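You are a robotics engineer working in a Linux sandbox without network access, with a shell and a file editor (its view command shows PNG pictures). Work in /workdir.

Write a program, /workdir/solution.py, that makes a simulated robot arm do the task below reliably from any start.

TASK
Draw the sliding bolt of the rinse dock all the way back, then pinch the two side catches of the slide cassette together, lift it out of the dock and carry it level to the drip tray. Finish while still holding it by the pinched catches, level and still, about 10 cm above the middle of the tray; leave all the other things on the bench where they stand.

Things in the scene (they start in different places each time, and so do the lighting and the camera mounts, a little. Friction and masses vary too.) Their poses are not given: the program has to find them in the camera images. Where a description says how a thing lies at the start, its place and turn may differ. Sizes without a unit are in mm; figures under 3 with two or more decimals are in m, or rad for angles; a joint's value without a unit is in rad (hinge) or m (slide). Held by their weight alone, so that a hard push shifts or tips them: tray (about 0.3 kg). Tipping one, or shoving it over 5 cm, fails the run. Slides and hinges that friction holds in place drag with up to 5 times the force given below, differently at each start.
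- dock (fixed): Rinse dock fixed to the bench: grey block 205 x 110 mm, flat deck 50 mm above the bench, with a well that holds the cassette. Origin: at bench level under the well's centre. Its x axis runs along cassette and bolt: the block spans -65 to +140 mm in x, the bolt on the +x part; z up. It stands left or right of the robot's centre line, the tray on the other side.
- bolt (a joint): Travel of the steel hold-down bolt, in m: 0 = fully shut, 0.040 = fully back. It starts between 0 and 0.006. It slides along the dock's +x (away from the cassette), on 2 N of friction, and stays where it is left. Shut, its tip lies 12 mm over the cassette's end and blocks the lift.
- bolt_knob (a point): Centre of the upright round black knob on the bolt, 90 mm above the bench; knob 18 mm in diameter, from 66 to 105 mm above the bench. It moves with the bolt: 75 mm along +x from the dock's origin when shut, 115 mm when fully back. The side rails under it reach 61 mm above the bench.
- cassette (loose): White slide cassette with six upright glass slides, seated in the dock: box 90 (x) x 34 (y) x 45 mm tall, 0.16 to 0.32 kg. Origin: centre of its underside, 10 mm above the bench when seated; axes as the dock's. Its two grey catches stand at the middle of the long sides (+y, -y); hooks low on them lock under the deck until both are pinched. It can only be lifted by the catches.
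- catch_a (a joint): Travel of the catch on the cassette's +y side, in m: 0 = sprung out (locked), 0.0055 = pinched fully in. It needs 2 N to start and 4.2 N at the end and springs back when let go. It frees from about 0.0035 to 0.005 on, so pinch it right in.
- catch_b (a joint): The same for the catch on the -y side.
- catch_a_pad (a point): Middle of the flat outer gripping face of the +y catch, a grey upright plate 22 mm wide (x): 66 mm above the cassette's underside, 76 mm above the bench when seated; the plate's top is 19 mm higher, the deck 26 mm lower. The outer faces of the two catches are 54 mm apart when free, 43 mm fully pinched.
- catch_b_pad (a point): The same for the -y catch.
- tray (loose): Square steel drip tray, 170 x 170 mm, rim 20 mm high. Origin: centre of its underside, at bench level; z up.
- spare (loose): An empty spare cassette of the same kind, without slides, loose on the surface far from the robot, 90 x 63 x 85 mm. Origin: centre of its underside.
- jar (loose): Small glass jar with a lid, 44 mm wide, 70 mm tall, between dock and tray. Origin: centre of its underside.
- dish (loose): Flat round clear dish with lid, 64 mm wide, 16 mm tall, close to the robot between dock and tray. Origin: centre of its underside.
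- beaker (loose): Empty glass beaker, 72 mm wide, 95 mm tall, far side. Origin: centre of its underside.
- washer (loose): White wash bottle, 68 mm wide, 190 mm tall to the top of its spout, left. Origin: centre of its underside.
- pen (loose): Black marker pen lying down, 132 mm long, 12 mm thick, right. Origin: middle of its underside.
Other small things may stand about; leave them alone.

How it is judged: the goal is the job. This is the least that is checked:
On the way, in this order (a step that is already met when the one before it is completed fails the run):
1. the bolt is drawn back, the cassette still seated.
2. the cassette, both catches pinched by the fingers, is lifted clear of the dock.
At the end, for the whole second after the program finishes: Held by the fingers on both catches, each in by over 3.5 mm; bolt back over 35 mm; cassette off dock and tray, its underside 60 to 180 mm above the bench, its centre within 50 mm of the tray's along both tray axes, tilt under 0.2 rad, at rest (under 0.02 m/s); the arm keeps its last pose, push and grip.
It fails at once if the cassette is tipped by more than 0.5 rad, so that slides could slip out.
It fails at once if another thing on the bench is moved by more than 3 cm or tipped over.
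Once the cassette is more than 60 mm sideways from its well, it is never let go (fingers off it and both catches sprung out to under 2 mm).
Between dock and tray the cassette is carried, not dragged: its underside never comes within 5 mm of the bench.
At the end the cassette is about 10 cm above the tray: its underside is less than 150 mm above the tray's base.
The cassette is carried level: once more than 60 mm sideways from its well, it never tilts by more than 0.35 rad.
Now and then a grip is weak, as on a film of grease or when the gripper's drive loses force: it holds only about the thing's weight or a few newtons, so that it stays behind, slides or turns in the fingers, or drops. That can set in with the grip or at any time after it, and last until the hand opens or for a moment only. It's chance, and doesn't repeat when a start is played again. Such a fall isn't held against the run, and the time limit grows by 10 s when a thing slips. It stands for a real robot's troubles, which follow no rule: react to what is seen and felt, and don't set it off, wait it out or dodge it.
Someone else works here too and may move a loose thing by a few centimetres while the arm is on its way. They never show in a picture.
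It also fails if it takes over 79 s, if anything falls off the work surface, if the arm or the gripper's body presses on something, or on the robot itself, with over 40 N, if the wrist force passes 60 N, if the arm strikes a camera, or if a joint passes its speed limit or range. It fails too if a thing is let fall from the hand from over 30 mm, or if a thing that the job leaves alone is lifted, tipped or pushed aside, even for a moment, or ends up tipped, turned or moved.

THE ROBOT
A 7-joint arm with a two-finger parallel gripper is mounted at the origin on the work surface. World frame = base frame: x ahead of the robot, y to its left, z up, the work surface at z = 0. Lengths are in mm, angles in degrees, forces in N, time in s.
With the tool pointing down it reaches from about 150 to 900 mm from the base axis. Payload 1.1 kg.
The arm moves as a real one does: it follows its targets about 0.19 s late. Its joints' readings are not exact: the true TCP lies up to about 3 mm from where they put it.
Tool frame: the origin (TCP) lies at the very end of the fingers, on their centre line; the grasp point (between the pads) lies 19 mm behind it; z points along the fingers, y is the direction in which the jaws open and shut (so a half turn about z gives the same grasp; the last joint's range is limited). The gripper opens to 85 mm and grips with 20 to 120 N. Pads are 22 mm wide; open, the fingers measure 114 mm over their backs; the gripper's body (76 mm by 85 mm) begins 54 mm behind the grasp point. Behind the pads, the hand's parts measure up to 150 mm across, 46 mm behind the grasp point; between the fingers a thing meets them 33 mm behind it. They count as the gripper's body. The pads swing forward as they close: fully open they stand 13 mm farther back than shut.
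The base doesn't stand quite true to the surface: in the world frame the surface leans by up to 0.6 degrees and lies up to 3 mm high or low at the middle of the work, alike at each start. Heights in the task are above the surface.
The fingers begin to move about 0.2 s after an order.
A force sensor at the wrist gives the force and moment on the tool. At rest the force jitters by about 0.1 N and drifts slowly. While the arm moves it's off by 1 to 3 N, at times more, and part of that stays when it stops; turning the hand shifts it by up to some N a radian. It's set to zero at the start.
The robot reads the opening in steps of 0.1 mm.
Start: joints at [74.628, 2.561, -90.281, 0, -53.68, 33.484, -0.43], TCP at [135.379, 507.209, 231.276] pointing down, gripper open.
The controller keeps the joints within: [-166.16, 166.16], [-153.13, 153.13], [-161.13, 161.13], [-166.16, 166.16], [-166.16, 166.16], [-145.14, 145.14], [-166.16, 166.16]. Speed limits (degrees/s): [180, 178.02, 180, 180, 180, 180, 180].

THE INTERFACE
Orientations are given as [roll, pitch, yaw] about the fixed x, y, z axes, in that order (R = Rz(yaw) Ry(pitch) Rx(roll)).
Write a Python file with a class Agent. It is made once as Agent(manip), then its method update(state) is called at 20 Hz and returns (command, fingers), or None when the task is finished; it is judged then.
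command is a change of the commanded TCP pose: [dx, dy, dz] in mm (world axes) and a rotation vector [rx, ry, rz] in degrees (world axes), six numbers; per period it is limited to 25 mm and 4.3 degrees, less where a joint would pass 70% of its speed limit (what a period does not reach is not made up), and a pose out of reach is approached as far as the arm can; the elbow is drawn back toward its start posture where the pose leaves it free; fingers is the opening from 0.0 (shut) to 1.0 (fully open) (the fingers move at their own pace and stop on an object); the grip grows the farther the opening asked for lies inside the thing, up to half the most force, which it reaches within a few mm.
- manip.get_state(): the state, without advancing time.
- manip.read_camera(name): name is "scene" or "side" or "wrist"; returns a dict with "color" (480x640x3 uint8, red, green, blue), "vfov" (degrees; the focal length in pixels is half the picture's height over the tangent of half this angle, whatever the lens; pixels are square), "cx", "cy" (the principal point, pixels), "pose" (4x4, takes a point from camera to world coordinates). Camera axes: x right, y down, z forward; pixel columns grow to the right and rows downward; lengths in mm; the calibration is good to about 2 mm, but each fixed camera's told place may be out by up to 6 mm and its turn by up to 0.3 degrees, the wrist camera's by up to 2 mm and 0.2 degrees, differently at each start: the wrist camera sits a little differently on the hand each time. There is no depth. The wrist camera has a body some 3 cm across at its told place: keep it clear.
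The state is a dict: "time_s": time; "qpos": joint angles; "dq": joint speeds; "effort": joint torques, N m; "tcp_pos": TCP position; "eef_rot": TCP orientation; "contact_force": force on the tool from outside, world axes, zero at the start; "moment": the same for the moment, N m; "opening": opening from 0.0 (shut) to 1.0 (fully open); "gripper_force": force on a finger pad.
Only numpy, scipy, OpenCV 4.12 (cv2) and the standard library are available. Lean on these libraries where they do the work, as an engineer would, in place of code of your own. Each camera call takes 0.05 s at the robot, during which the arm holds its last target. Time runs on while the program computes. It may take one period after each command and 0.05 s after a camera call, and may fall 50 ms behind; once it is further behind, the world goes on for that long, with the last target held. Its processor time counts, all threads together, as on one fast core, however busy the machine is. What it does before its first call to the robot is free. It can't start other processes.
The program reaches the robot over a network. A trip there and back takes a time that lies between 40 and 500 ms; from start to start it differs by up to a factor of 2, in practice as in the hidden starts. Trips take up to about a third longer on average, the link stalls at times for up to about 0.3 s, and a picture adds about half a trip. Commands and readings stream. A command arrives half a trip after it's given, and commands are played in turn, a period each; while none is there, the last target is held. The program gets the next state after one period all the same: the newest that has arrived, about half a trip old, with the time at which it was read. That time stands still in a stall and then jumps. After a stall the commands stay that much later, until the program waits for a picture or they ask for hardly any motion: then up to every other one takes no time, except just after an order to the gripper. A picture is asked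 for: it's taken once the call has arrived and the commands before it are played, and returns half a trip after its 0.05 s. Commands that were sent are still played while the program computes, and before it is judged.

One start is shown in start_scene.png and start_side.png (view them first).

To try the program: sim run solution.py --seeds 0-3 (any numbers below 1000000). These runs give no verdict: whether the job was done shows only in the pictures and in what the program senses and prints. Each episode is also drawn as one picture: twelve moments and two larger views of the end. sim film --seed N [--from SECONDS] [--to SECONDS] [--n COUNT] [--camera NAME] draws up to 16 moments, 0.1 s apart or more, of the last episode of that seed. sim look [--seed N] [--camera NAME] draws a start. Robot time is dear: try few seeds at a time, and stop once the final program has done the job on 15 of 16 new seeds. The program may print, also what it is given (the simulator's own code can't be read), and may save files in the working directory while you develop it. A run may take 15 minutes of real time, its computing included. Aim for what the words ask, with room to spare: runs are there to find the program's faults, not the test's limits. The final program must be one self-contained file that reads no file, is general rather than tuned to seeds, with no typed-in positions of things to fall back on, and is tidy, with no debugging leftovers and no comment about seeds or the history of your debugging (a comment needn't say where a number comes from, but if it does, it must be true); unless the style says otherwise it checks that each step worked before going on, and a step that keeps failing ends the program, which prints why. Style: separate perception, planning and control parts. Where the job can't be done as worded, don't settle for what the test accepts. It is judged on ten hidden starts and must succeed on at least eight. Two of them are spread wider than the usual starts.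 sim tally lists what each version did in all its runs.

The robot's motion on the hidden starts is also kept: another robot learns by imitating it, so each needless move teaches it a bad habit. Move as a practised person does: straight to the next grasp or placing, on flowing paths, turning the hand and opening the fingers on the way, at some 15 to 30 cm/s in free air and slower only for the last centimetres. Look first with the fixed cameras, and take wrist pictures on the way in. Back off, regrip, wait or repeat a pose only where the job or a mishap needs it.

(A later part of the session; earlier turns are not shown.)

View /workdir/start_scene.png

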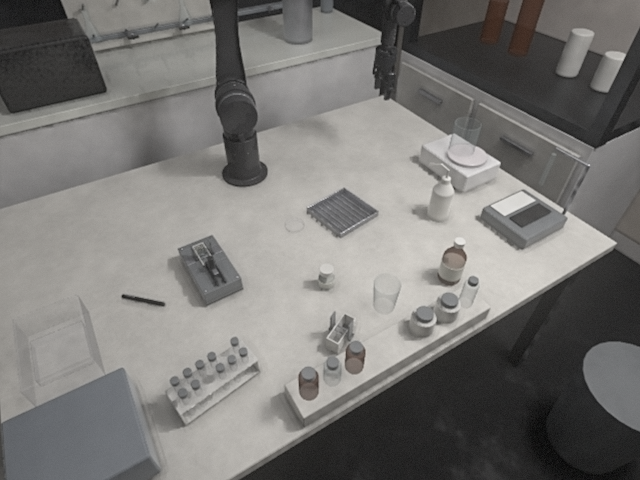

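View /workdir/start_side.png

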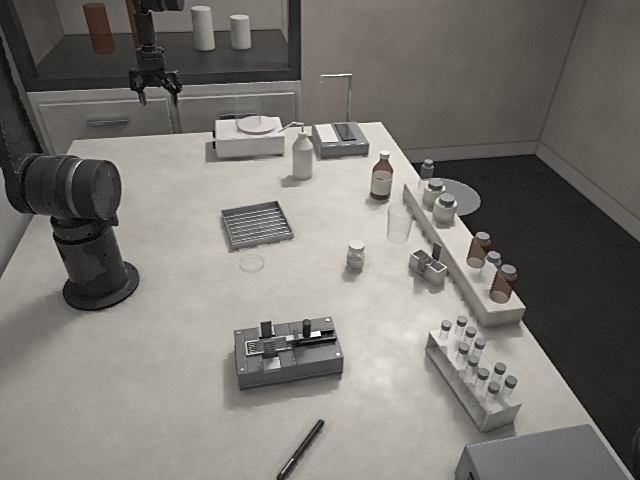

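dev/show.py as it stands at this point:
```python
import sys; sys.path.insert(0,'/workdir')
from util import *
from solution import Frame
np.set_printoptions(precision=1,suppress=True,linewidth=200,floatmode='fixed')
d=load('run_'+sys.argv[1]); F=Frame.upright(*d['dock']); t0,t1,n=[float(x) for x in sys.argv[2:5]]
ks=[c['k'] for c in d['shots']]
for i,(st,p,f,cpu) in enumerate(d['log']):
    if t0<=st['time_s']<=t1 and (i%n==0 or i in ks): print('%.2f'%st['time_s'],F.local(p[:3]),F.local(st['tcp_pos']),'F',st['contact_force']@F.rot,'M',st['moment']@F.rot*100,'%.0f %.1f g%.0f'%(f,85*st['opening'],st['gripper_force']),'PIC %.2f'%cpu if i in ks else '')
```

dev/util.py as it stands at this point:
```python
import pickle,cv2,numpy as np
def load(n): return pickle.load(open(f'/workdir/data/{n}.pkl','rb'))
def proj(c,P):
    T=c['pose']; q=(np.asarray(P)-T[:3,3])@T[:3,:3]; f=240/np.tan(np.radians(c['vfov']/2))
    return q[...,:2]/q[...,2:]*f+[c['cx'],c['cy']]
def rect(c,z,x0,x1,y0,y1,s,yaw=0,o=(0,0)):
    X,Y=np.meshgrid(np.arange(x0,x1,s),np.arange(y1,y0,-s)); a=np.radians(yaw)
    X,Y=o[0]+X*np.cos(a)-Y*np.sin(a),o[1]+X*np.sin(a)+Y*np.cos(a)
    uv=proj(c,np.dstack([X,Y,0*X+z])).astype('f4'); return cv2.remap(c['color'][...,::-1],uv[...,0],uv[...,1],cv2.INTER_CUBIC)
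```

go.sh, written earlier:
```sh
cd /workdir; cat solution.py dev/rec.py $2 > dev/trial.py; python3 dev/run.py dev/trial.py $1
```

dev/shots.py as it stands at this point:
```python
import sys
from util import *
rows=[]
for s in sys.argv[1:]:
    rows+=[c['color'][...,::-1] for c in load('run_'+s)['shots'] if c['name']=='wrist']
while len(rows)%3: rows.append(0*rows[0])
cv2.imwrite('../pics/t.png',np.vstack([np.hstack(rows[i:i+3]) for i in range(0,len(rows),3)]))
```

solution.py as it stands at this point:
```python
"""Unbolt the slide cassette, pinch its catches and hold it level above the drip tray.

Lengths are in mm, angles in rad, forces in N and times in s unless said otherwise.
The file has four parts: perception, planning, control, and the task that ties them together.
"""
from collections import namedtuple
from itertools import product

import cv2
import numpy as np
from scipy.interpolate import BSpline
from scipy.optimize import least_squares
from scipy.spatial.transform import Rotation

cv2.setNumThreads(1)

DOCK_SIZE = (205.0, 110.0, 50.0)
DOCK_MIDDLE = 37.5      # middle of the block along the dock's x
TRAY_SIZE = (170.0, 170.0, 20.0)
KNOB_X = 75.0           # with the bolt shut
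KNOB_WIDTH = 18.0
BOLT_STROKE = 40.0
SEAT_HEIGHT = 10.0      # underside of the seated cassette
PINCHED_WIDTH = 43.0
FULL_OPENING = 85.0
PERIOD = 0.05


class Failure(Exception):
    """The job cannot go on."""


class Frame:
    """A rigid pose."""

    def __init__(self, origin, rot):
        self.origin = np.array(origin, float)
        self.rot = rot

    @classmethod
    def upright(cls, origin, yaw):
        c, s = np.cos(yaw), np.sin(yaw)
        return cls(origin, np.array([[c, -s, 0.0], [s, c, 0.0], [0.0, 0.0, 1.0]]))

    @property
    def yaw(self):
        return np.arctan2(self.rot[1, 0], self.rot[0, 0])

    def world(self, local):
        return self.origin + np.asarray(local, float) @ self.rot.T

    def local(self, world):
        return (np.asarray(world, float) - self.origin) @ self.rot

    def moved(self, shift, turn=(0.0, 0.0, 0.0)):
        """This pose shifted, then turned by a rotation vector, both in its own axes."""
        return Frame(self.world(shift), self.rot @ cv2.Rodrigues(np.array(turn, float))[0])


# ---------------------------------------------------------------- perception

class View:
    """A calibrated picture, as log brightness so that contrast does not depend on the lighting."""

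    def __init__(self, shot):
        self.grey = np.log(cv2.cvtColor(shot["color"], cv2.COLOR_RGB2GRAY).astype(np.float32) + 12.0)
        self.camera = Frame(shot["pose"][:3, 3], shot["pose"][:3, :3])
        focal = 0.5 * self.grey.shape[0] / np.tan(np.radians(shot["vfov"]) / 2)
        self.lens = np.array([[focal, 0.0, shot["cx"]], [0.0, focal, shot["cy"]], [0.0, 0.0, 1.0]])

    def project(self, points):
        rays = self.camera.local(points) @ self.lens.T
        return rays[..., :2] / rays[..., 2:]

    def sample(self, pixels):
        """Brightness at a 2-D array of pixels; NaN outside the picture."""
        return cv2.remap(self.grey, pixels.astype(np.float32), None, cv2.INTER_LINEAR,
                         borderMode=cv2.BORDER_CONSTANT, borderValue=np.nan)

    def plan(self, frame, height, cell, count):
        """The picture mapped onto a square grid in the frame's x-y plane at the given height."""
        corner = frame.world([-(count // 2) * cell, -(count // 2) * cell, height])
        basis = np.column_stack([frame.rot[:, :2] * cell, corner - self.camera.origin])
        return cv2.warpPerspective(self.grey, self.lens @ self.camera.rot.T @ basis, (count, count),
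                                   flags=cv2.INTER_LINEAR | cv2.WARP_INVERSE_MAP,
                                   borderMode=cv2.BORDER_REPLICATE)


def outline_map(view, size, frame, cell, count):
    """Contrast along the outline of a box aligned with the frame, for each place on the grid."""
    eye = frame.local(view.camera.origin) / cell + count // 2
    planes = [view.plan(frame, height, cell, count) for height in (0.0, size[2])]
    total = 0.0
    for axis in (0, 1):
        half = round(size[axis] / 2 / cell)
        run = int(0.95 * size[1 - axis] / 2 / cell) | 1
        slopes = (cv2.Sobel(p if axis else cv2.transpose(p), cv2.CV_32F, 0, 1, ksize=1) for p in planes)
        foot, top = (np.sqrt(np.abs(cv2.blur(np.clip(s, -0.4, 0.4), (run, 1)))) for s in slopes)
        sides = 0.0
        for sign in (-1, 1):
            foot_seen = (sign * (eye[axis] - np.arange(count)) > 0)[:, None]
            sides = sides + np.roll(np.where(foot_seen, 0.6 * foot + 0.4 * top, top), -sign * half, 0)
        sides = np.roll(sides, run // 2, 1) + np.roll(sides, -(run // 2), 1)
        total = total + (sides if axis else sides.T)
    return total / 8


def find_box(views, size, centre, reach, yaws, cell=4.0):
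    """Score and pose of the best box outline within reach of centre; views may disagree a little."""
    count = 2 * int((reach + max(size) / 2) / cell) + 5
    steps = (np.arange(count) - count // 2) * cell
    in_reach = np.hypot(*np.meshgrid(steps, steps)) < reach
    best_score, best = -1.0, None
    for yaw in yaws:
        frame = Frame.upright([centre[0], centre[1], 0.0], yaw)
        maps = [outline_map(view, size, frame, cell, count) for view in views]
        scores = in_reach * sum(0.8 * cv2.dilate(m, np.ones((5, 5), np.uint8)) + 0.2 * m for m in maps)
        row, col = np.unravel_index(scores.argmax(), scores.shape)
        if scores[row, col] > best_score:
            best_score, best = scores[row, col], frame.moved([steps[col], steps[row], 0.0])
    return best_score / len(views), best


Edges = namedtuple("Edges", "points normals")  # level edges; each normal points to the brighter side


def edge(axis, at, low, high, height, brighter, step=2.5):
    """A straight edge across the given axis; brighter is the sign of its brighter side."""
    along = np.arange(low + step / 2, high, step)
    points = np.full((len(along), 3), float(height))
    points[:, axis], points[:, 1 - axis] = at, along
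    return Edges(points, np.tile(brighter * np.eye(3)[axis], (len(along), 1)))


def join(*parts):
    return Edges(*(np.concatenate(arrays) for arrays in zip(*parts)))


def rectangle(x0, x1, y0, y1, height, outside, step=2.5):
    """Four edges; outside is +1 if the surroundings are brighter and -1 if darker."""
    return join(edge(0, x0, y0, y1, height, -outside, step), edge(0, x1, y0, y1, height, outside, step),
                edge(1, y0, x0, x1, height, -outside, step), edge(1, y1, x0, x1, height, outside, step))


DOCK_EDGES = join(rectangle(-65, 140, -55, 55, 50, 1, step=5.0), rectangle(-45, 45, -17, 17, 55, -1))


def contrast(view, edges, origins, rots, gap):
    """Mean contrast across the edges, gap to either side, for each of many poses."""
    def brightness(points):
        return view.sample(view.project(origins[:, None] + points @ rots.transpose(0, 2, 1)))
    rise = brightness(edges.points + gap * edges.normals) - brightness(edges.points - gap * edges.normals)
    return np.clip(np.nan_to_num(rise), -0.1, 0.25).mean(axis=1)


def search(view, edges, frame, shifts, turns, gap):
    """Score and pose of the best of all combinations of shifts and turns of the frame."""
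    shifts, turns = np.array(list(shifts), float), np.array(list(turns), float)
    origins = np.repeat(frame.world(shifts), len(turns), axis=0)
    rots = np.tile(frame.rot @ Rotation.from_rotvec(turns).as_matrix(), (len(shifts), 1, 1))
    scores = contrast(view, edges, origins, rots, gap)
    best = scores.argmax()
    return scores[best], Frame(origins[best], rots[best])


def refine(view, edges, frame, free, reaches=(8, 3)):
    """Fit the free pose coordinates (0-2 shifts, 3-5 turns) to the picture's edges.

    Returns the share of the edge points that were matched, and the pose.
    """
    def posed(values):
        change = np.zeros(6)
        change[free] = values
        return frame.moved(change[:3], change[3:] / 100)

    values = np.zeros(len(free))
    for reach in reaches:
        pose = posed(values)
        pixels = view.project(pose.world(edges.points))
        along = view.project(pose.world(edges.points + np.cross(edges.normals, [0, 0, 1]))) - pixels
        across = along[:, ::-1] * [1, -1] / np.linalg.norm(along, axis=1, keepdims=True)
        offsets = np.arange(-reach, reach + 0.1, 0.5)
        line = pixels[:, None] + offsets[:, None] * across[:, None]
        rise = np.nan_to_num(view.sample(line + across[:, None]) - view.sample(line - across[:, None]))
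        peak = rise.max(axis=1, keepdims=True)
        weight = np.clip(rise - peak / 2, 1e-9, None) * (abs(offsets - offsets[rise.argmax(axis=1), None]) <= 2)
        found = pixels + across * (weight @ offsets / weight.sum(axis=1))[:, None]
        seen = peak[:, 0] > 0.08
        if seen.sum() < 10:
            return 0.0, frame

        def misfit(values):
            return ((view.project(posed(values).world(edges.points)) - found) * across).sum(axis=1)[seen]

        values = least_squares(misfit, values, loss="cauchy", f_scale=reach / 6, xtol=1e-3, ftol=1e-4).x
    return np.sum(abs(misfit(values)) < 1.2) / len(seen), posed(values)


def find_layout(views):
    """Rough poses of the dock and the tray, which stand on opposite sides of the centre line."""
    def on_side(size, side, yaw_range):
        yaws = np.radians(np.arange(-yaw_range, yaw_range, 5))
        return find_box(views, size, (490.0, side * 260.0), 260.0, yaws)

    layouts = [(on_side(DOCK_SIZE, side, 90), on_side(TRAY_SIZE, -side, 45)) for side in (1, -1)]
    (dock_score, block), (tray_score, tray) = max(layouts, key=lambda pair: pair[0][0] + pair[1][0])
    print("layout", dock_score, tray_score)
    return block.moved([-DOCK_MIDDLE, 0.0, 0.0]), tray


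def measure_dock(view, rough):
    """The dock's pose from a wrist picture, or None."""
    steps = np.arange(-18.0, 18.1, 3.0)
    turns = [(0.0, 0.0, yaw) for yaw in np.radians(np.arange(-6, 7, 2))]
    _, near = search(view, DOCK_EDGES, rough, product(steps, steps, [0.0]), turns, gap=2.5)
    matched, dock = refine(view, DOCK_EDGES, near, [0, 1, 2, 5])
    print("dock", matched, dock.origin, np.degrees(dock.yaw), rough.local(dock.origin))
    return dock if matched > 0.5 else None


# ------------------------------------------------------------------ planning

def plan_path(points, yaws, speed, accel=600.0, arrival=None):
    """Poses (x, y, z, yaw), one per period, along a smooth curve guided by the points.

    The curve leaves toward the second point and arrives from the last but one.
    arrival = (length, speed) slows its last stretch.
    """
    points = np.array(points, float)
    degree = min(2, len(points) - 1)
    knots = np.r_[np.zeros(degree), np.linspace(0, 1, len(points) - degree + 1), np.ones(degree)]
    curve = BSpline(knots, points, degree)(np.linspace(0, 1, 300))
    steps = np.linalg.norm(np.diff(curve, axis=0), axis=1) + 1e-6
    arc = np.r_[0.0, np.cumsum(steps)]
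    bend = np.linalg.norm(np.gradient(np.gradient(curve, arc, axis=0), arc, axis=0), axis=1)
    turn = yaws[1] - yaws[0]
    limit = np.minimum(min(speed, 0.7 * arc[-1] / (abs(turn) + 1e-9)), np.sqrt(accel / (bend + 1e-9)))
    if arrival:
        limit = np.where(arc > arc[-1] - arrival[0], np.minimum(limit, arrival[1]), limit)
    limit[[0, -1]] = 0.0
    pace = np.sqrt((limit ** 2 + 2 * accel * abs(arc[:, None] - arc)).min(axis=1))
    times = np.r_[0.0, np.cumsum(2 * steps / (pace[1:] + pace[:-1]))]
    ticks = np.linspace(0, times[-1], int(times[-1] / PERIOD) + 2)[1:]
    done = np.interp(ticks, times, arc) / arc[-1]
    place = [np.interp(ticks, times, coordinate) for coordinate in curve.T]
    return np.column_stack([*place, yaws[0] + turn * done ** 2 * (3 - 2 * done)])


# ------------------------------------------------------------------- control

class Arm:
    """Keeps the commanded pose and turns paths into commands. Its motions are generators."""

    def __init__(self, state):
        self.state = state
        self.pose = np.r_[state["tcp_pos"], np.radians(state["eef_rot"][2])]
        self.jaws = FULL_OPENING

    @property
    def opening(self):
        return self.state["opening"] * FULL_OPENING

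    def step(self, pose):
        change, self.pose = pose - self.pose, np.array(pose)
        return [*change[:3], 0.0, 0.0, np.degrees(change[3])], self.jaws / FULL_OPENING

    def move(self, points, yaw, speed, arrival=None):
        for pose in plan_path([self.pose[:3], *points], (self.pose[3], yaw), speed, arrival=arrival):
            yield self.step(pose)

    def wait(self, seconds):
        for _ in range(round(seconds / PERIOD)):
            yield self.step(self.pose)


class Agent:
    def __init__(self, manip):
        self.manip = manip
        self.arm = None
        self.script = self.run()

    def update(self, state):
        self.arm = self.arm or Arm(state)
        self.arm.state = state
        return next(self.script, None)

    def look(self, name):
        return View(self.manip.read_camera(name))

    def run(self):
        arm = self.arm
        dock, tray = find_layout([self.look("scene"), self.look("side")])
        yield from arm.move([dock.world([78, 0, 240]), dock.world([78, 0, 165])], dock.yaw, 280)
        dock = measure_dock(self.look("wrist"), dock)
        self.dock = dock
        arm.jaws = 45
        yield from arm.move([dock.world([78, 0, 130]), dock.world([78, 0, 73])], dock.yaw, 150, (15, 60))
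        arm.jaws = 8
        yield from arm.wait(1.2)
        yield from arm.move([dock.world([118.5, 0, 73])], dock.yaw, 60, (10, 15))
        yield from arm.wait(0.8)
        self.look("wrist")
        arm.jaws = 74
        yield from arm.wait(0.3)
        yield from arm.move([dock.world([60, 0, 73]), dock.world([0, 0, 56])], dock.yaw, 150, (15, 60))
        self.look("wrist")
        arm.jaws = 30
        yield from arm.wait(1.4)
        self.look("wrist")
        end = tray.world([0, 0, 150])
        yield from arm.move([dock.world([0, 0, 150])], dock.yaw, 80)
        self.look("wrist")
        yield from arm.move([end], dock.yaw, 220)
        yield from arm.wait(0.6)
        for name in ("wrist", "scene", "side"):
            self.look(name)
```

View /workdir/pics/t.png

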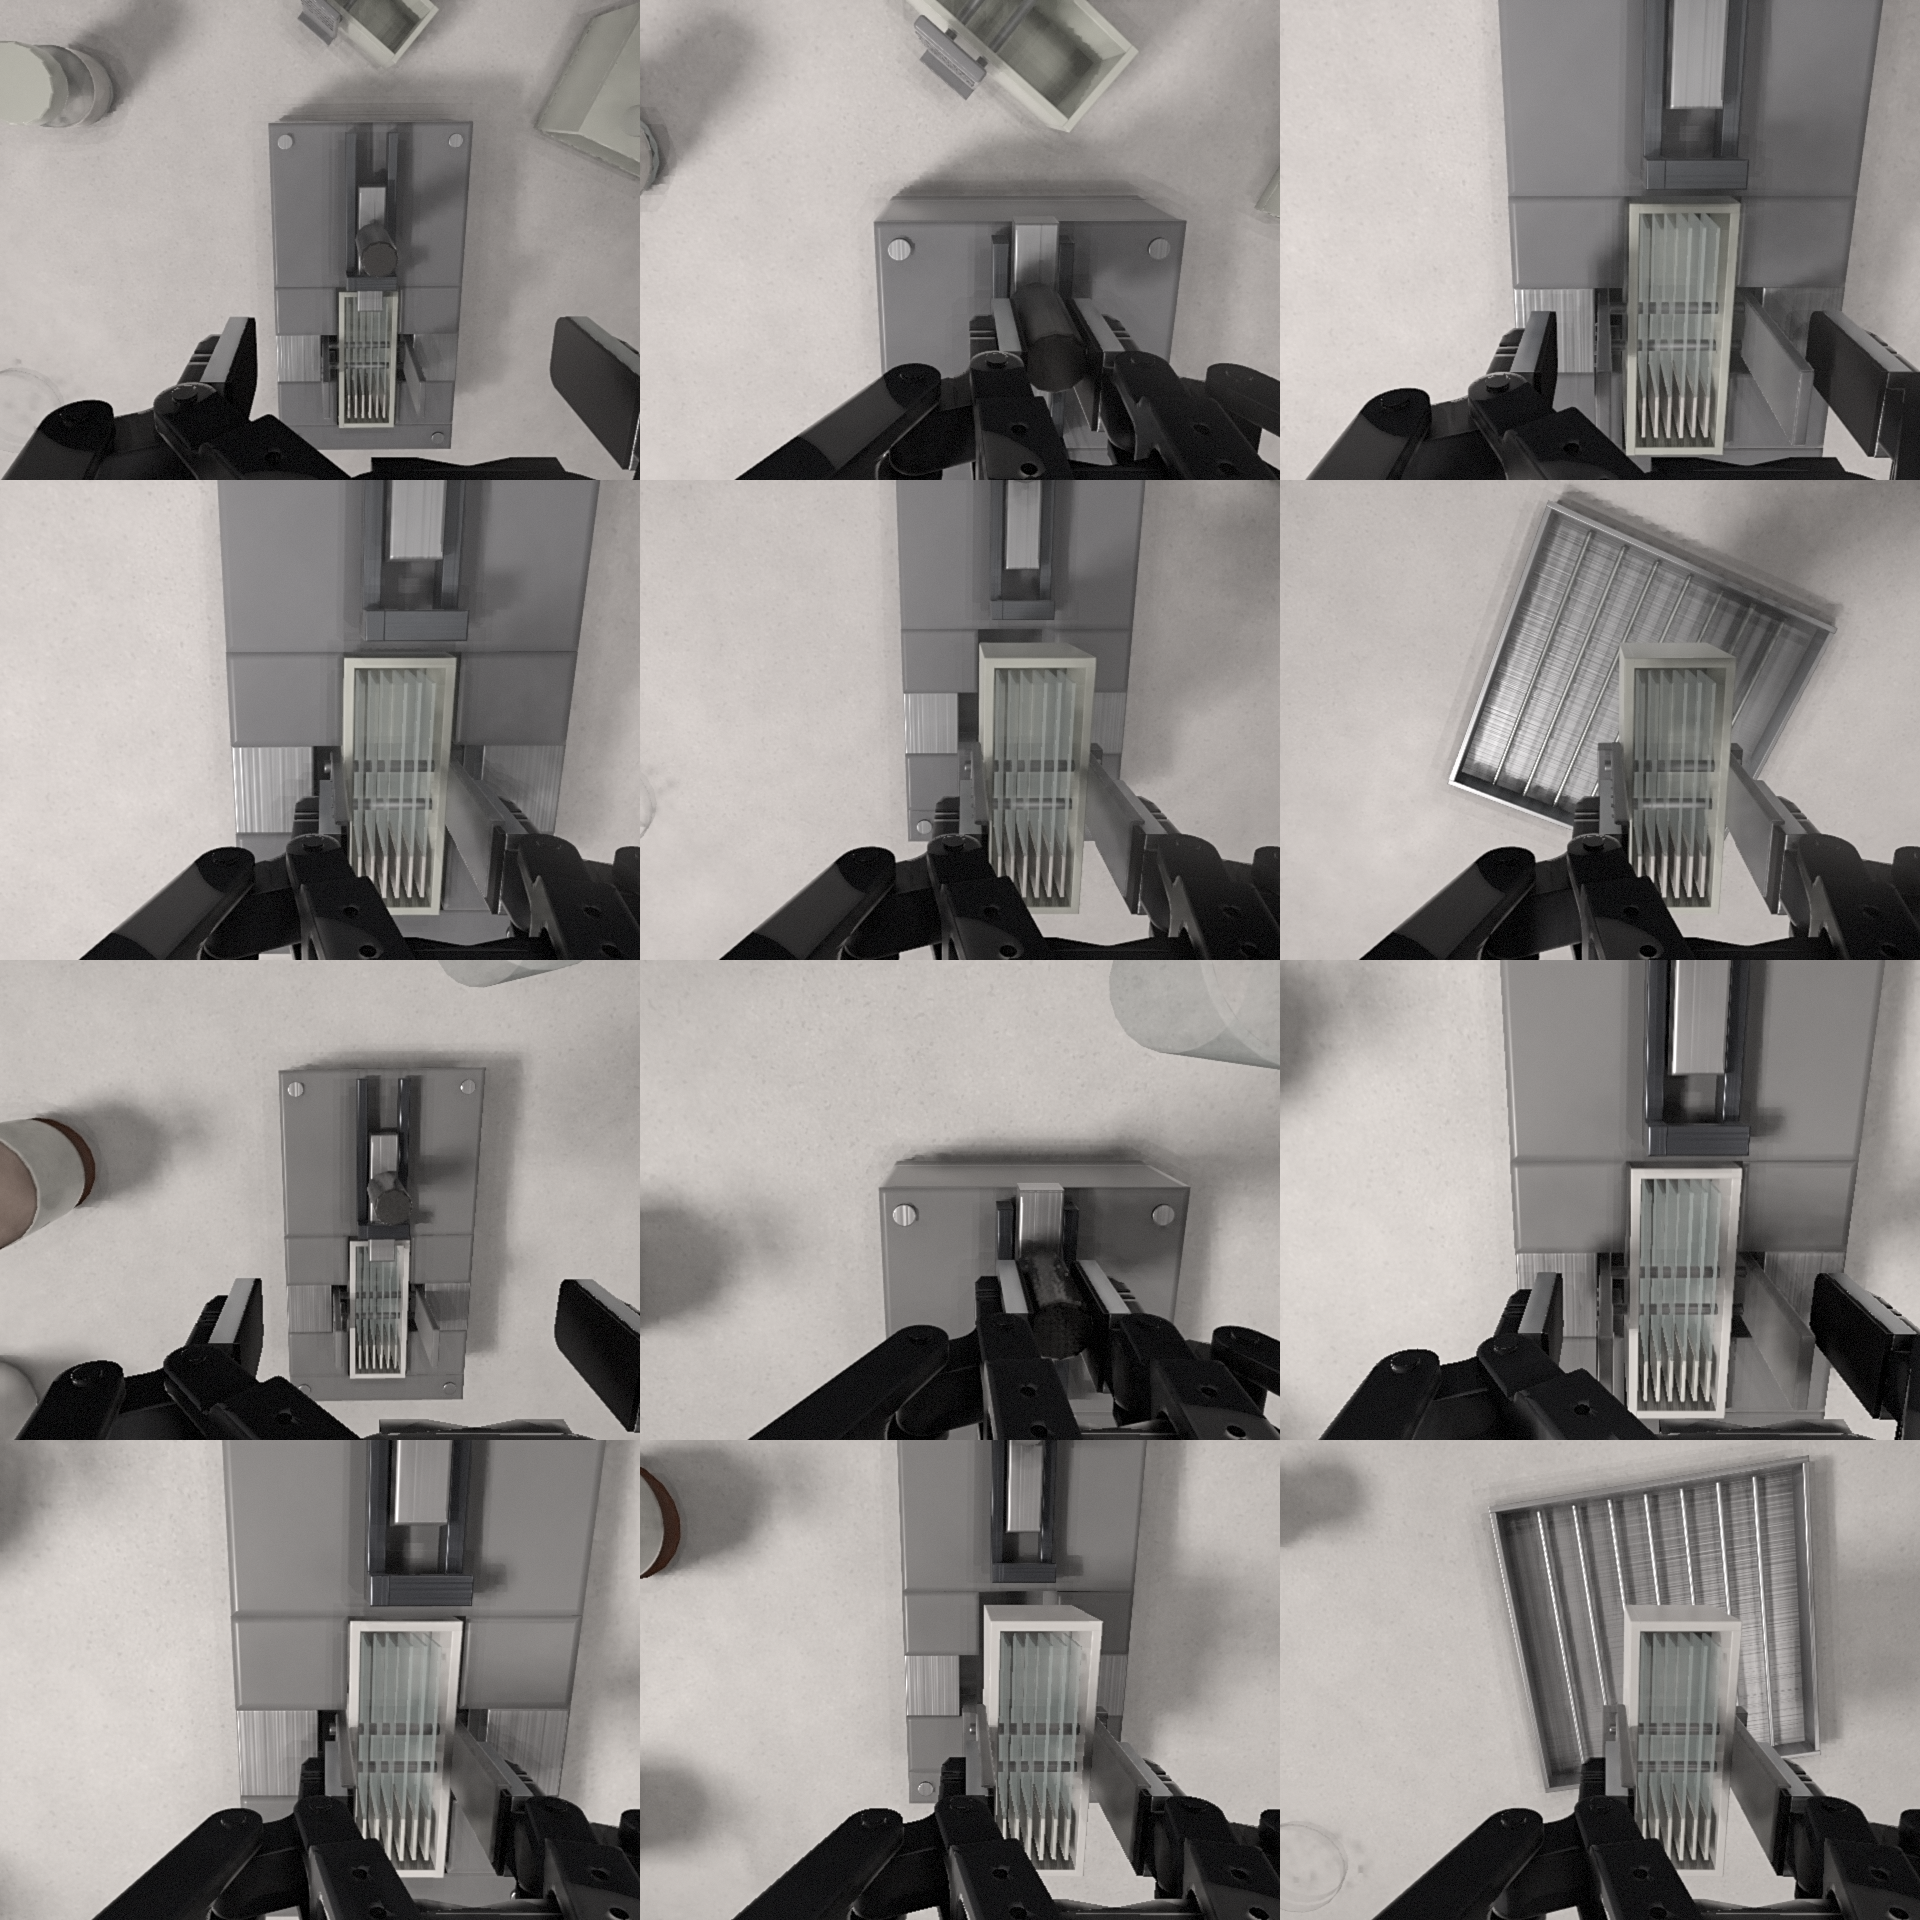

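```bash
cd /workdir/dev; python3 show.py 2 11.5 16 4; cat > t4.py <<'E'
import sys; sys.path.insert(0,'/workdir')
from util import *
from solution import *
np.set_printoptions(precision=2,suppress=True,linewidth=200)
ims=[]
for s in (1,2):
    d=load(f'run_{s}'); F=Frame.upright(*d['dock']); W=[c for c in d['shots'] if c['name']=='wrist']
    for i in (0,1,2,3,4):
        v=View(W[i]); q=np.arange(20,150,.25)
        for z in (62,66):
            e=edge(0,0,-5,5,z,1,1.0)
            c=np.array([np.nanmean(v.sample(v.project(F.world(e.points+[x+.5,0,0]))[None])-v.sample(v.project(F.world(e.points+[x-.5,0,0]))[None])) for x in q]); c=np.nan_to_num(c)
            pk=[k for k in range(1,len(q)-1) if abs(c[k])>.15 and abs(c[k])>=abs(c[k-1]) and abs(c[k])>abs(c[k+1])]
            print(s,i,z,[(float(q[k]),round(float(c[k]),2)) for k in pk])
    ims.append(np.hstack([cv2.resize(W[i]['color'][140:460,280:560,::-1],None,fx=2.5,fy=2.5,interpolation=cv2.INTER_CUBIC) for i in (3,5)]))
cv2.imwrite('../pics/t.png',np.vstack(ims))
E
python3 t4.py 2>/dev/null
```

View /workdir/pics/t.png

```text
11.54 [-0.0 -0.0 81.7] [-0.2  0.1 60.0] F [-1.8 -1.8 -2.7] M [ 2.6 -4.3 -3.1] 30 35.4 g60 
11.74 [-0.0  0.0 97.2] [-1.1 -1.0 72.6] F [-1.7 -1.2 -2.0] M [  0.2 -19.7  -4.8] 30 35.4 g60 
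11.94 [  0.0   0.0 112.7] [-0.3 -0.3 89.6] F [-1.8 -1.8 -1.8] M [ 0.6 -2.1 -3.9] 30 35.4 g60 
12.14 [  0.0   0.0 128.2] [  0.1  -0.0 105.5] F [-2.3 -1.5 -3.1] M [ 0.4 -1.9 -2.5] 30 35.4 g60 
12.34 [  0.0   0.0 143.7] [  0.2   0.1 121.1] F [-2.2 -1.7 -2.2] M [ 2.2 -0.8 -4.0] 30 35.4 g60 
12.54 [  0.1  -1.0 150.0] [  0.3   0.1 136.7] F [-2.3 -2.0 -2.8] M [ 1.7 -1.3 -1.8] 30 35.4 g60 PIC 0.01
12.89 [  1.8 -17.9 150.0] [  0.1   0.2 150.1] F [-2.8 -1.5 -2.5] M [ 0.4 -0.8 -4.0] 30 35.4 g60 
13.09 [  5.8 -56.4 149.9] [  0.9  -6.1 152.9] F [-2.4 -0.6 -2.0] M [ 8.0  1.0 -3.1] 30 35.4 g60 
13.29 [ 10.1 -99.4 149.7] [  3.8 -36.6 151.3] F [-2.5 -0.2 -2.4] M [ 4.4 -1.6 -2.2] 30 35.4 g60 
13.49 [  14.5 -142.3  149.6] [  8.3 -78.3 151.1] F [-2.5 -1.4 -2.7] M [ 0.4 -2.5 -3.7] 30 35.4 g60 
13.69 [  18.9 -185.2  149.5] [  12.7 -121.0  151.1] F [-2.0 -1.9 -2.4] M [ 1.5 -1.6 -3.5] 30 35.4 g60 
13.89 [  23.2 -228.1  149.4] [  17.0 -163.9  151.0] F [-3.1 -1.3 -1.8] M [ 1.6 -2.1 -3.4] 30 35.4 g60 
14.09 [  27.6 -271.0  149.3] [  21.3 -206.8  150.9] F [-0.9 -1.6 -2.2] M [ 0.8 -1.7 -2.5] 30 35.4 g60 
14.29 [  32.0 -314.0  149.2] [  25.6 -249.6  150.8] F [-2.0 -0.7 -3.4] M [ 0.5 -1.5 -2.9] 30 35.4 g60 
14.49 [  36.4 -356.9  149.1] [  29.8 -292.5  150.6] F [-1.9 -1.7 -2.5] M [ 1.0 -2.6 -2.0] 30 35.4 g60 
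14.69 [  40.7 -399.8  148.9] [  34.1 -335.3  150.5] F [-1.8 -1.5 -1.3] M [ 1.4 -2.0 -4.6] 30 35.4 g60 
14.89 [  44.7 -438.3  148.8] [  36.1 -378.1  150.4] F [-2.7 -1.2 -2.5] M [ 1.8  2.7 -3.6] 30 35.4 g60 
15.09 [  46.4 -455.2  148.8] [  39.5 -419.3  150.2] F [-3.8 -1.8 -2.0] M [-3.6 -3.0 -4.5] 30 35.4 g60 
15.29 [  46.5 -456.3  148.8] [  43.3 -446.6  150.1] F [-2.7 -2.5 -1.8] M [-5.8 -1.9 -3.1] 30 35.4 g60 
15.49 [  46.5 -456.3  148.8] [  45.6 -454.2  149.6] F [-2.6 -1.9 -1.9] M [-0.9 -0.1 -3.3] 30 35.4 g60 
15.69 [  46.5 -456.3  148.8] [  46.2 -455.0  149.5] F [-2.5 -1.5 -2.1] M [ 1.5 -0.6 -3.4] 30 35.4 g60 
15.79 [  46.5 -456.3  148.8] [  46.4 -455.2  149.5] F [-2.6 -1.7 -2.1] M [ 1.5 -1.3 -4.1] 30 35.4 g60 PIC 0.02
1 0 62 [(36.5, 0.22), (48.25, -0.44), (106.75, -0.67), (140.25, 0.27)]
1 0 66 [(38.25, 0.21), (49.75, -0.44), (57.75, -0.16), (107.5, -0.64), (140.25, 0.26)]
1 1 62 [(43.0, 0.61), (44.75, -0.6), (48.25, 0.2), (49.5, 0.48), (54.75, -0.17), (58.25, -0.17), (62.5, -0.17), (66.0, 0.31), (67.75, -0.17), (78.25, 0.43), (81.0, -0.2), (83.5, -0.16), (90.25, 0.24), (95.75, 0.18), (96.25, 0.18), (141.75, -0.37)]
1 1 66 [(47.0, 0.63), (48.5, -0.66), (52.5, 0.45), (59.5, -0.18), (69.0, 0.3), (70.25, -0.16), (80.75, 0.44), (83.5, -0.26), (96.25, -0.16), (104.0, 0.19), (142.75, -0.37)]
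1 2 62 [(44.25, 0.21), (46.75, -0.36), (49.0, -0.2), (51.5, 0.31), (59.25, -0.34), (73.75, 0.5)]
1 2 66 [(44.0, -0.17), (45.0, 0.25), (47.25, -0.38), (49.75, -0.23), (51.75, 0.31), (59.5, -0.33), (60.0, -0.32), (73.75, 0.5)]
1 3 62 [(44.0, 0.55), (46.75, -0.89), (47.75, 0.21), (49.5, 0.26), (51.25, -0.3), (52.25, 0.32), (59.75, -0.38), (74.25, 0.48)]
1 3 66 [(44.5, 0.54), (47.25, -0.89), (48.25, 0.21), (50.0, 0.24), (51.75, -0.21), (52.75, 0.23), (59.75, -0.39), (60.25, -0.35), (74.0, 0.48)]
1 4 62 [(29.75, 0.65), (34.5, -0.34), (41.5, -0.6), (47.75, 0.3), (51.25, -0.4), (52.25, 0.21), (60.0, -0.42), (73.5, 0.63), (108.0, -0.2)]
1 4 66 [(30.5, 0.64), (35.0, -0.35), (42.0, -0.6), (48.0, 0.29), (51.5, -0.4), (52.5, 0.2), (60.0, -0.44), (73.25, 0.61), (107.0, -0.17)]
2 0 62 [(34.5, -0.15), (35.5, 0.22), (48.0, -0.67), (56.25, 0.24), (86.5, 0.25), (105.75, -0.69), (107.25, -0.38), (109.5, 0.37)]
2 0 66 [(37.25, 0.23), (49.5, -0.69), (57.5, 0.22), (87.25, 0.29), (106.25, -0.68), (107.75, -0.43), (110.25, 0.4)]
2 1 62 [(49.5, 0.5), (51.0, -0.22), (62.25, -0.24), (62.75, -0.23), (66.25, 0.51), (67.5, -0.26), (78.0, 0.21), (79.25, -0.21), (91.75, -0.15), (95.25, -0.19), (96.25, 0.36), (97.25, -0.26), (99.75, 0.21), (118.0, -0.18), (123.5, 0.29), (140.75, 0.28), (141.25, 0.27), (143.75, -0.23)]
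2 1 66 [(48.0, -0.15), (49.0, -0.21), (52.75, 0.58), (54.5, -0.19), (65.5, -0.19), (69.0, 0.37), (70.5, -0.16), (71.0, -0.16), (80.75, 0.26), (81.75, -0.3), (94.0, -0.18), (97.25, -0.17), (98.25, 0.25), (99.25, -0.16), (100.25, 0.15), (101.75, 0.24), (120.25, -0.22), (124.75, 0.31), (141.75, 0.29), (142.25, 0.27), (144.5, -0.2)]
2 2 62 [(42.5, 0.54), (45.25, -0.89), (47.75, 0.31), (49.0, -0.49), (58.5, -0.67), (59.5, 0.27), (61.25, 0.26), (62.75, 0.21), (63.25, 0.2), (72.0, 0.5)]
2 2 66 [(43.25, 0.53), (46.25, -0.89), (48.5, 0.3), (49.75, -0.5), (50.75, 0.17), (59.0, -0.7), (60.0, 0.26), (61.5, 0.31), (63.0, 0.21), (63.5, 0.21), (72.25, 0.47)]
2 3 62 [(42.75, 0.47), (45.5, -0.97), (46.75, 0.2), (49.75, -0.76), (50.75, 0.35), (58.75, -0.74), (60.25, 0.22), (61.0, 0.19), (61.75, 0.21), (62.25, 0.18), (63.0, 0.16), (63.5, 0.16), (72.75, 0.5)]
2 3 66 [(43.5, 0.44), (46.25, -1.01), (47.25, 0.23), (50.25, -0.69), (51.25, 0.29), (58.0, 0.16), (59.0, -0.74), (60.75, 0.23), (61.25, 0.24), (61.75, 0.23), (63.0, 0.17), (72.5, 0.49)]
2 4 62 [(27.75, -0.19), (28.75, 1.04), (33.25, -0.37), (41.0, -1.2), (42.0, 0.15), (46.75, 0.78), (50.5, -0.74), (51.5, 0.22), (59.5, -0.42), (61.75, 0.18), (62.25, 0.18), (72.75, 0.64)]
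2 4 66 [(28.25, -0.18), (29.25, 0.99), (34.0, -0.36), (41.5, -1.15), (47.25, 0.74), (50.75, -0.76), (51.75, 0.23), (59.5, -0.41), (61.75, 0.15), (62.25, 0.15), (72.5, 0.61)]
```

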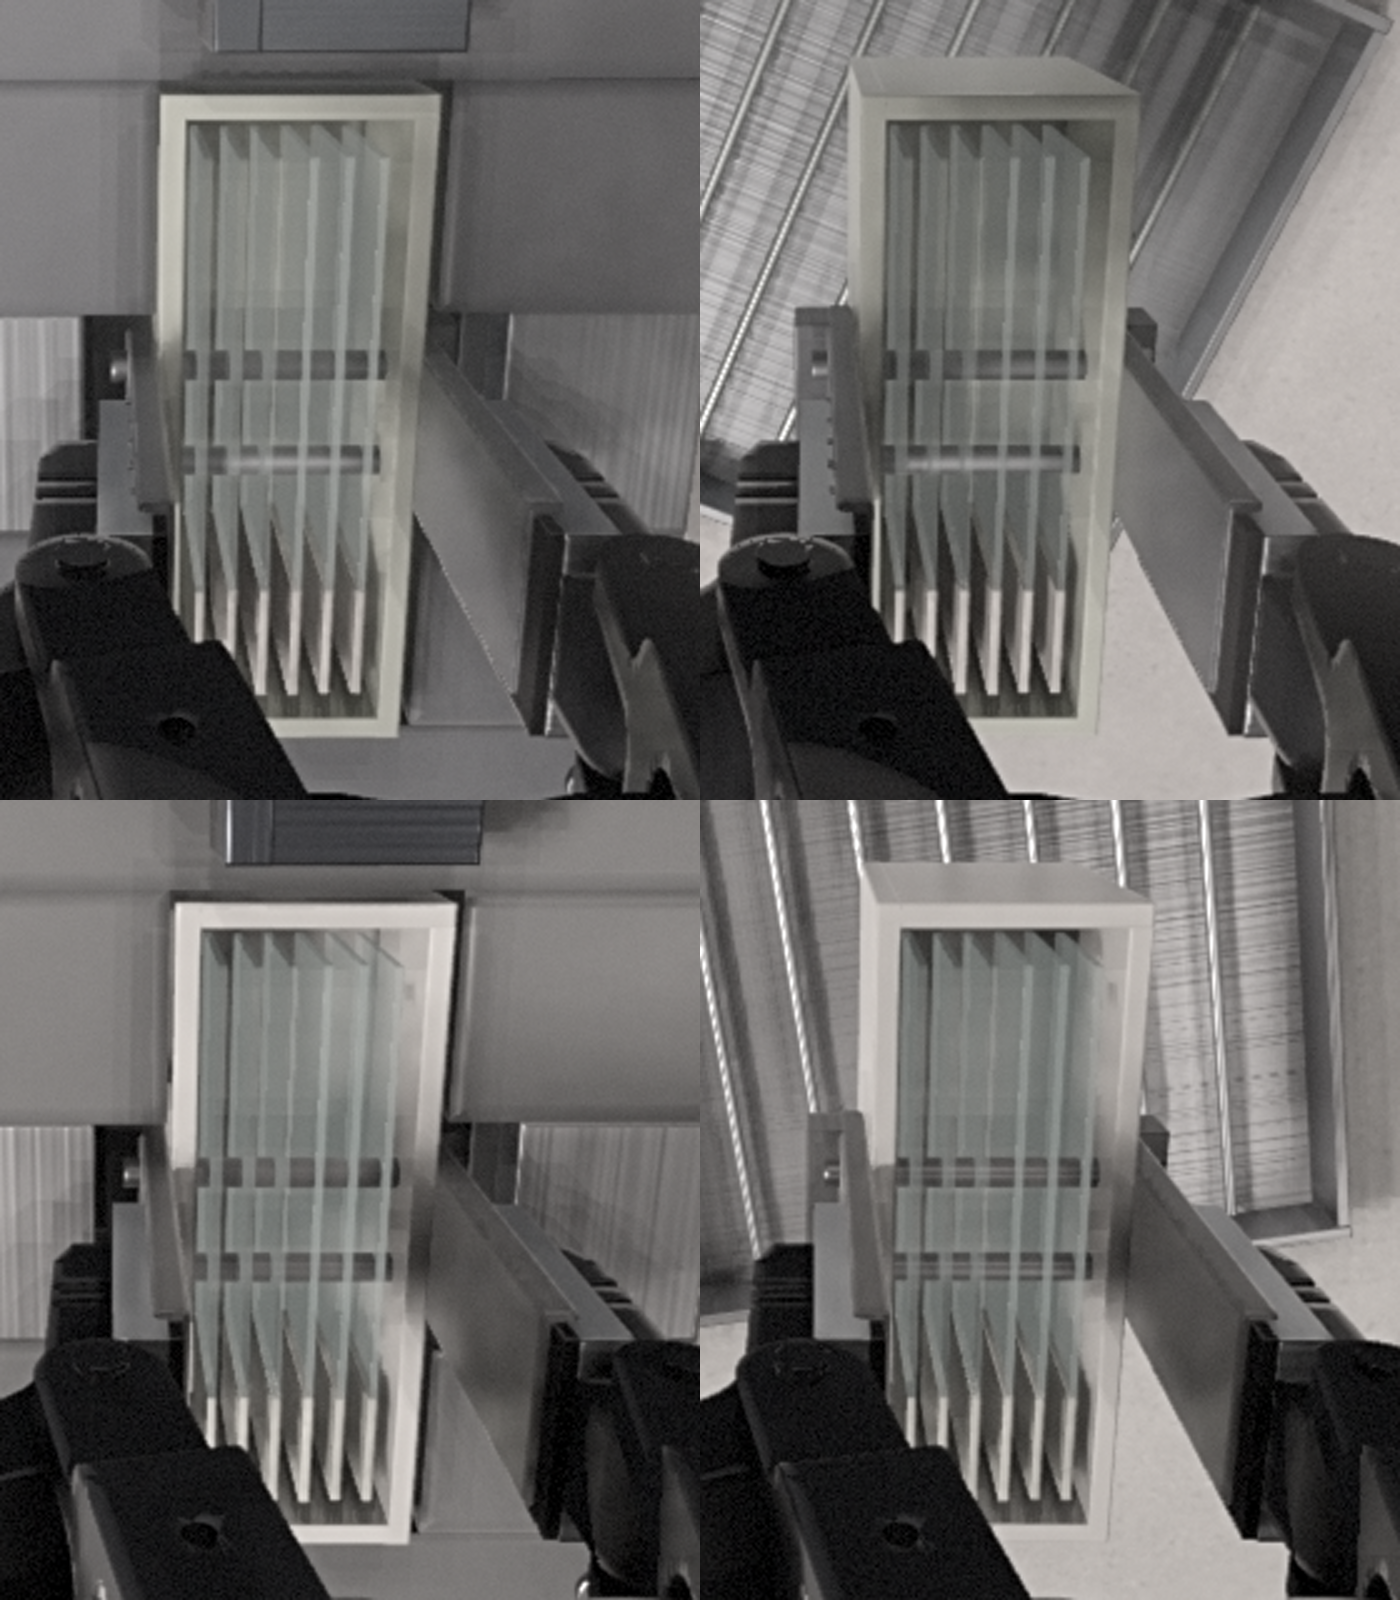

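```bash
cd /workdir; python3 - <<'E'
s=open('solution.py').read()
a=s.index('# ------------------------------------------------------------------ planning')
s=s[:a]+'''def measure_bolt(view, dock, edges, lowest):
    """The bolt's travel, sought from lowest up to fully back, or None if it is not seen there."""
    travels = np.arange(lowest, BOLT_STROKE + 2.1, 0.25)
    origins = dock.world(travels[:, None] * [1.0, 0.0, 0.0])
    scores = contrast(view, edges, origins, np.tile(dock.rot, (len(travels), 1, 1)), gap=0.6, ceiling=0.6)
    print("bolt", travels[scores.argmax()], scores.max())
    return travels[scores.argmax()] if scores.max() > 0.08 else None


def measure_tray(views, last):
    """Score and pose of the tray near where it was last seen."""
    return find_box(views, TRAY_SIZE, last.origin, 80.0, last.yaw + np.radians(np.arange(-20, 21, 4)), cell=2.5)


'''+s[a:]
s=s.replace('''rectangle(-45, 45, -17, 17, 55, -1))
''','''rectangle(-45, 45, -17, 17, 55, -1))
BOLT_TIP = edge(0, 33.0, -6, 6, 66, 1, step=1.0)
BOLT_ENDS = join(BOLT_TIP, edge(0, 103.0, -6, 6, 66, -1, step=1.0))
''').replace("rots, gap):\n    \"\"\"Mean","rots, gap, ceiling=0.25):\n    \"\"\"Mean").replace("-0.1, 0.25)","-0.1, ceiling)")
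a=s.index('    def move(self, points')
s=s[:a]+'''    def move(self, points, yaw, speed, arrival=None, watch=None):
        for pose in plan_path([self.pose[:3], *points], (self.pose[3], yaw), speed, arrival=arrival):
            if watch:
                watch()
            yield self.step(pose)

    def wait(self, seconds):
        for _ in range(round(seconds / PERIOD)):
            yield self.step(self.pose)

    def wait_until(self, done, seconds):
        deadline = self.state["time_s"] + seconds
        while not done():
            if self.state["time_s"] > deadline:
                return False
            yield self.step(self.pose)
        return True

    def at_rest(self):
        return np.linalg.norm(self.state["tcp_pos"] - self.pose[:3]) < 3.0 and abs(self.state["dq"]).max() < 0.8

    def squeeze(self, opening, rise, seconds):
        count = round(seconds / PERIOD)
        for jaws in np.linspace(self.jaws, opening, count + 1)[1:]:
            self.jaws = jaws
            yield self.step(self.pose + [0.0, 0.0, rise / count, 0.0])


class Agent:
    def __init__(self, manip):
        self.manip = manip
        self.arm = None
        self.script = self.run()

    def update(self, state):
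        self.arm = self.arm or Arm(state)
        self.arm.state = state
        return next(self.script, None)

    def look(self, name):
        return View(self.manip.read_camera(name))

    def run(self):
        arm = self.arm
        dock, tray = find_layout([self.look("scene"), self.look("side")])
        yield from arm.move([dock.world([78, 0, 240]), dock.world([78, 0, 165])], dock.yaw, 280)
        view = self.look("wrist")
        dock = measure_dock(view, dock)
        self.dock = dock
        q = measure_bolt(view, dock, BOLT_ENDS, -2)
        arm.jaws = 40
        yield from arm.move([dock.world([75+q, 0, 130]), dock.world([75+q, 0, 73])], dock.yaw, 160, (12, 70))
        arm.jaws = 12
        ok = yield from arm.wait_until(lambda: arm.state["gripper_force"] > 15, 1.5)
        x0 = dock.local(arm.state["tcp_pos"])[0]
        yield from arm.move([dock.world([118, 0, 73])], dock.yaw, 90, (7, 25))
        ok2 = yield from arm.wait_until(lambda: dock.local(arm.state["tcp_pos"])[0] > 114.0, 0.9)
        print("pull", ok, ok2, dock.local(arm.state["tcp_pos"])[0] - x0 + q)
        arm.jaws = 70
        yield from arm.wait(0.2)
        yield from arm.move([dock.world([50, 0, 73]), dock.world([0, 0, 55])], dock.yaw, 180, (12, 70))
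        arm.jaws = 56
        yield from arm.wait(0.1)
        yield from arm.squeeze(36, 2.7, 0.4)
        measure_bolt(self.look("wrist"), dock, BOLT_TIP, 31)
        ok = yield from arm.wait_until(lambda: arm.state["gripper_force"] > 15 and arm.opening < 43.5, 1.5)
        print("pinch", ok, arm.opening)
        top, end = dock.world([0, 0, 158]), tray.world([0, 0, 158])
        heading = (end - top) / np.linalg.norm(end - top)
        yield from arm.move([dock.world([0, 0, 95]), top, top + 80 * heading, end], dock.yaw, 220)
        score, seen = measure_tray([self.look("wrist")], tray)
        print("tray", score, tray.local(seen.origin))
        yield from arm.wait_until(arm.at_rest, 2.0)
        print("end", arm.opening, arm.state["gripper_force"])
'''
open('solution.py','w').write(s)
E
sh dev/go.sh 3-10
```

```text
seed 3: ran (13.31 s, 0.24 s of it while the program computed)
  peaks (forces smoothed over 0.04 s; joint_speed as a share of its limit): {'wrist_N': 20.58, 'joint_speed': 0.24}; upsets: ['tray was moved 25 mm at 2.5 s']
  printed:
    layout 0.49367976 0.54296273
    dock 0.911504424778761 [ 4.69167469e+02 -2.30825354e+02  1.52731826e-02] 3.5152738921361135 [-4.71051888  6.87930249  0.01527318]
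    bolt 4.25 0.22583024
    pull True True 39.62461646701735
    bolt 40.0 0.59999996
    pinch True 39.260245901639344
    tray 0.4277535 [-29.05496559  14.56224484   0.        ]
    end 36.85655737704918 45.79914629459381
seed 4: ran (13.55 s, 0.3 s of it while the program computed)
  peaks (forces smoothed over 0.04 s; joint_speed as a share of its limit): {'wrist_N': 19.95, 'joint_speed': 0.19}
  printed:
    layout 0.51458406 0.5244288
    dock 0.8893805309734514 [ 5.32698002e+02  2.76601687e+02 -2.86720199e-01] -19.285693727371363 [ 3.94488562 -1.79594064 -0.2867202 ]
    bolt 4.75 0.41654062
    pull True True 39.39324357327155
    bolt 39.75 0.59999996
    pinch True 39.37470725995316
    tray 0.41620725 [-4.4646467   7.83051275  0.        ]
    end 36.971018735363 48.55029881000519
seed 5: ran (13.88 s, 0.24 s of it while the program computed)
  peaks (forces smoothed over 0.04 s; joint_speed as a share of its limit): {'wrist_N': 22.85, 'joint_speed': 0.22}
  printed:
    layout 0.5324205 0.58514535
    dock 0.8761061946902655 [ 561.03230507 -236.40553563   -1.61312275] -10.165339973554724 [-0.64397099 -0.42935823 -1.61312275]
    bolt 6.25 0.45248616
    pull True True 38.8049665534424
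    bolt 39.0 0.5934263
    pinch True 38.68793911007026
    tray 0.5094191 [ 5. -5.  0.]
    end 36.971018735363 47.50314474105835
seed 6: ran (12.28 s, 0.29 s of it while the program computed)
  peaks (forces smoothed over 0.04 s; joint_speed as a share of its limit): {'wrist_N': 18.48, 'joint_speed': 0.18}
  printed:
    layout 0.5355196 0.53566396
    dock 0.9380530973451328 [603.93366045  99.03901588   2.09856003] -5.958755714735423 [-2.9712174  -2.41850618  2.09856003]
    bolt 6.0 0.55737907
    pull True True 38.636384168261245
    bolt 39.75 0.59999996
    pinch True 39.37470725995316
    tray 0.44229242 [-7.5 -5.   0. ]
    end 36.971018735363 45.99370837211609
seed 7: ran (13.62 s, 0.28 s of it while the program computed)
  peaks (forces smoothed over 0.04 s; joint_speed as a share of its limit): {'wrist_N': 22.82, 'joint_speed': 0.25}
  printed:
    layout 0.51518166 0.5518415
    dock 0.8982300884955752 [ 443.64576106 -204.69597802   -0.45669711] -12.734702233984306 [ 2.41150929 -2.57777673 -0.45669711]
    bolt 3.25 0.25665727
    pull True True 38.8181031302577
    bolt 40.25 0.59999996
    pinch True 39.260245901639344
    tray 0.4924595 [ 0.34878237 -4.98782025  0.        ]
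    end 36.971018735363 46.34154438972473
seed 8: ran (13.41 s, 0.27 s of it while the program computed)
  peaks (forces smoothed over 0.04 s; joint_speed as a share of its limit): {'wrist_N': 24.24, 'joint_speed': 0.17}; upsets: ['tray was moved 16 mm at 11.3 s']
  printed:
    layout 0.43665153 0.4846921
    dock 0.8230088495575221 [489.38925951 296.40765363   1.84274432] 12.901524626584706 [-5.66693587 11.32516419  1.84274432]
    bolt 1.0 0.5222134
    pull True True 38.43445398750559
    bolt 38.0 0.59999996
    pinch True 38.68793911007026
    tray 0.47203285 [-5.  17.5  0. ]
    end 36.971018735363 46.60720109939575
seed 9: ran (12.59 s, 0.23 s of it while the program computed)
  peaks (forces smoothed over 0.04 s; joint_speed as a share of its limit): {'wrist_N': 22.5, 'joint_speed': 0.2}; upsets: ['tray was moved 22 mm at 10.4 s']
  printed:
    layout 0.5051309 0.5531592
    dock 0.8230088495575221 [ 5.46664929e+02 -8.81585540e+01  3.10639575e-01] 12.448104295999919 [ 0.70995693 -0.67987201  0.31063958]
    bolt 5.0 0.38085976
    pull True True 39.03612031638275
    bolt 39.75 0.5803434
    pinch True 39.260245901639344
    tray 0.47296342 [-15. -15.   0.]
    end 36.971018735363 46.40841007232666
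seed 10: ran (12.56 s, 0.28 s of it while the program computed)
  peaks (forces smoothed over 0.04 s; joint_speed as a share of its limit): {'wrist_N': 20.15, 'joint_speed': 0.17}
  printed:
    layout 0.46641582 0.4815117
    dock 0.9513274336283186 [6.06131119e+02 2.42382603e+02 3.69323187e-01] -16.293579492105643 [-1.76623487 -6.96015351  0.36932319]
    bolt 4.25 0.5062901
    pull True True 39.16520223221475
    bolt 39.5 0.59999996
    pinch True 39.37470725995316
    tray 0.4483442 [-4.4646467  -7.83051275  0.        ]
    end 36.971018735363 48.02500247955322
seed 3 drawn, picture: /workdir/pics/film_35_3.png
seed 4 drawn, picture: /workdir/pics/film_35_4.png
seed 5 drawn, picture: /workdir/pics/film_35_5.png
seed 6 drawn, picture: /workdir/pics/film_35_6.png
seed 7 drawn, picture: /workdir/pics/film_35_7.png
seed 8 drawn, picture: /workdir/pics/film_35_8.png
seed 9 drawn, picture: /workdir/pics/film_35_9.png
seed 10 drawn, picture: /workdir/pics/film_35_10.png
8 run
```

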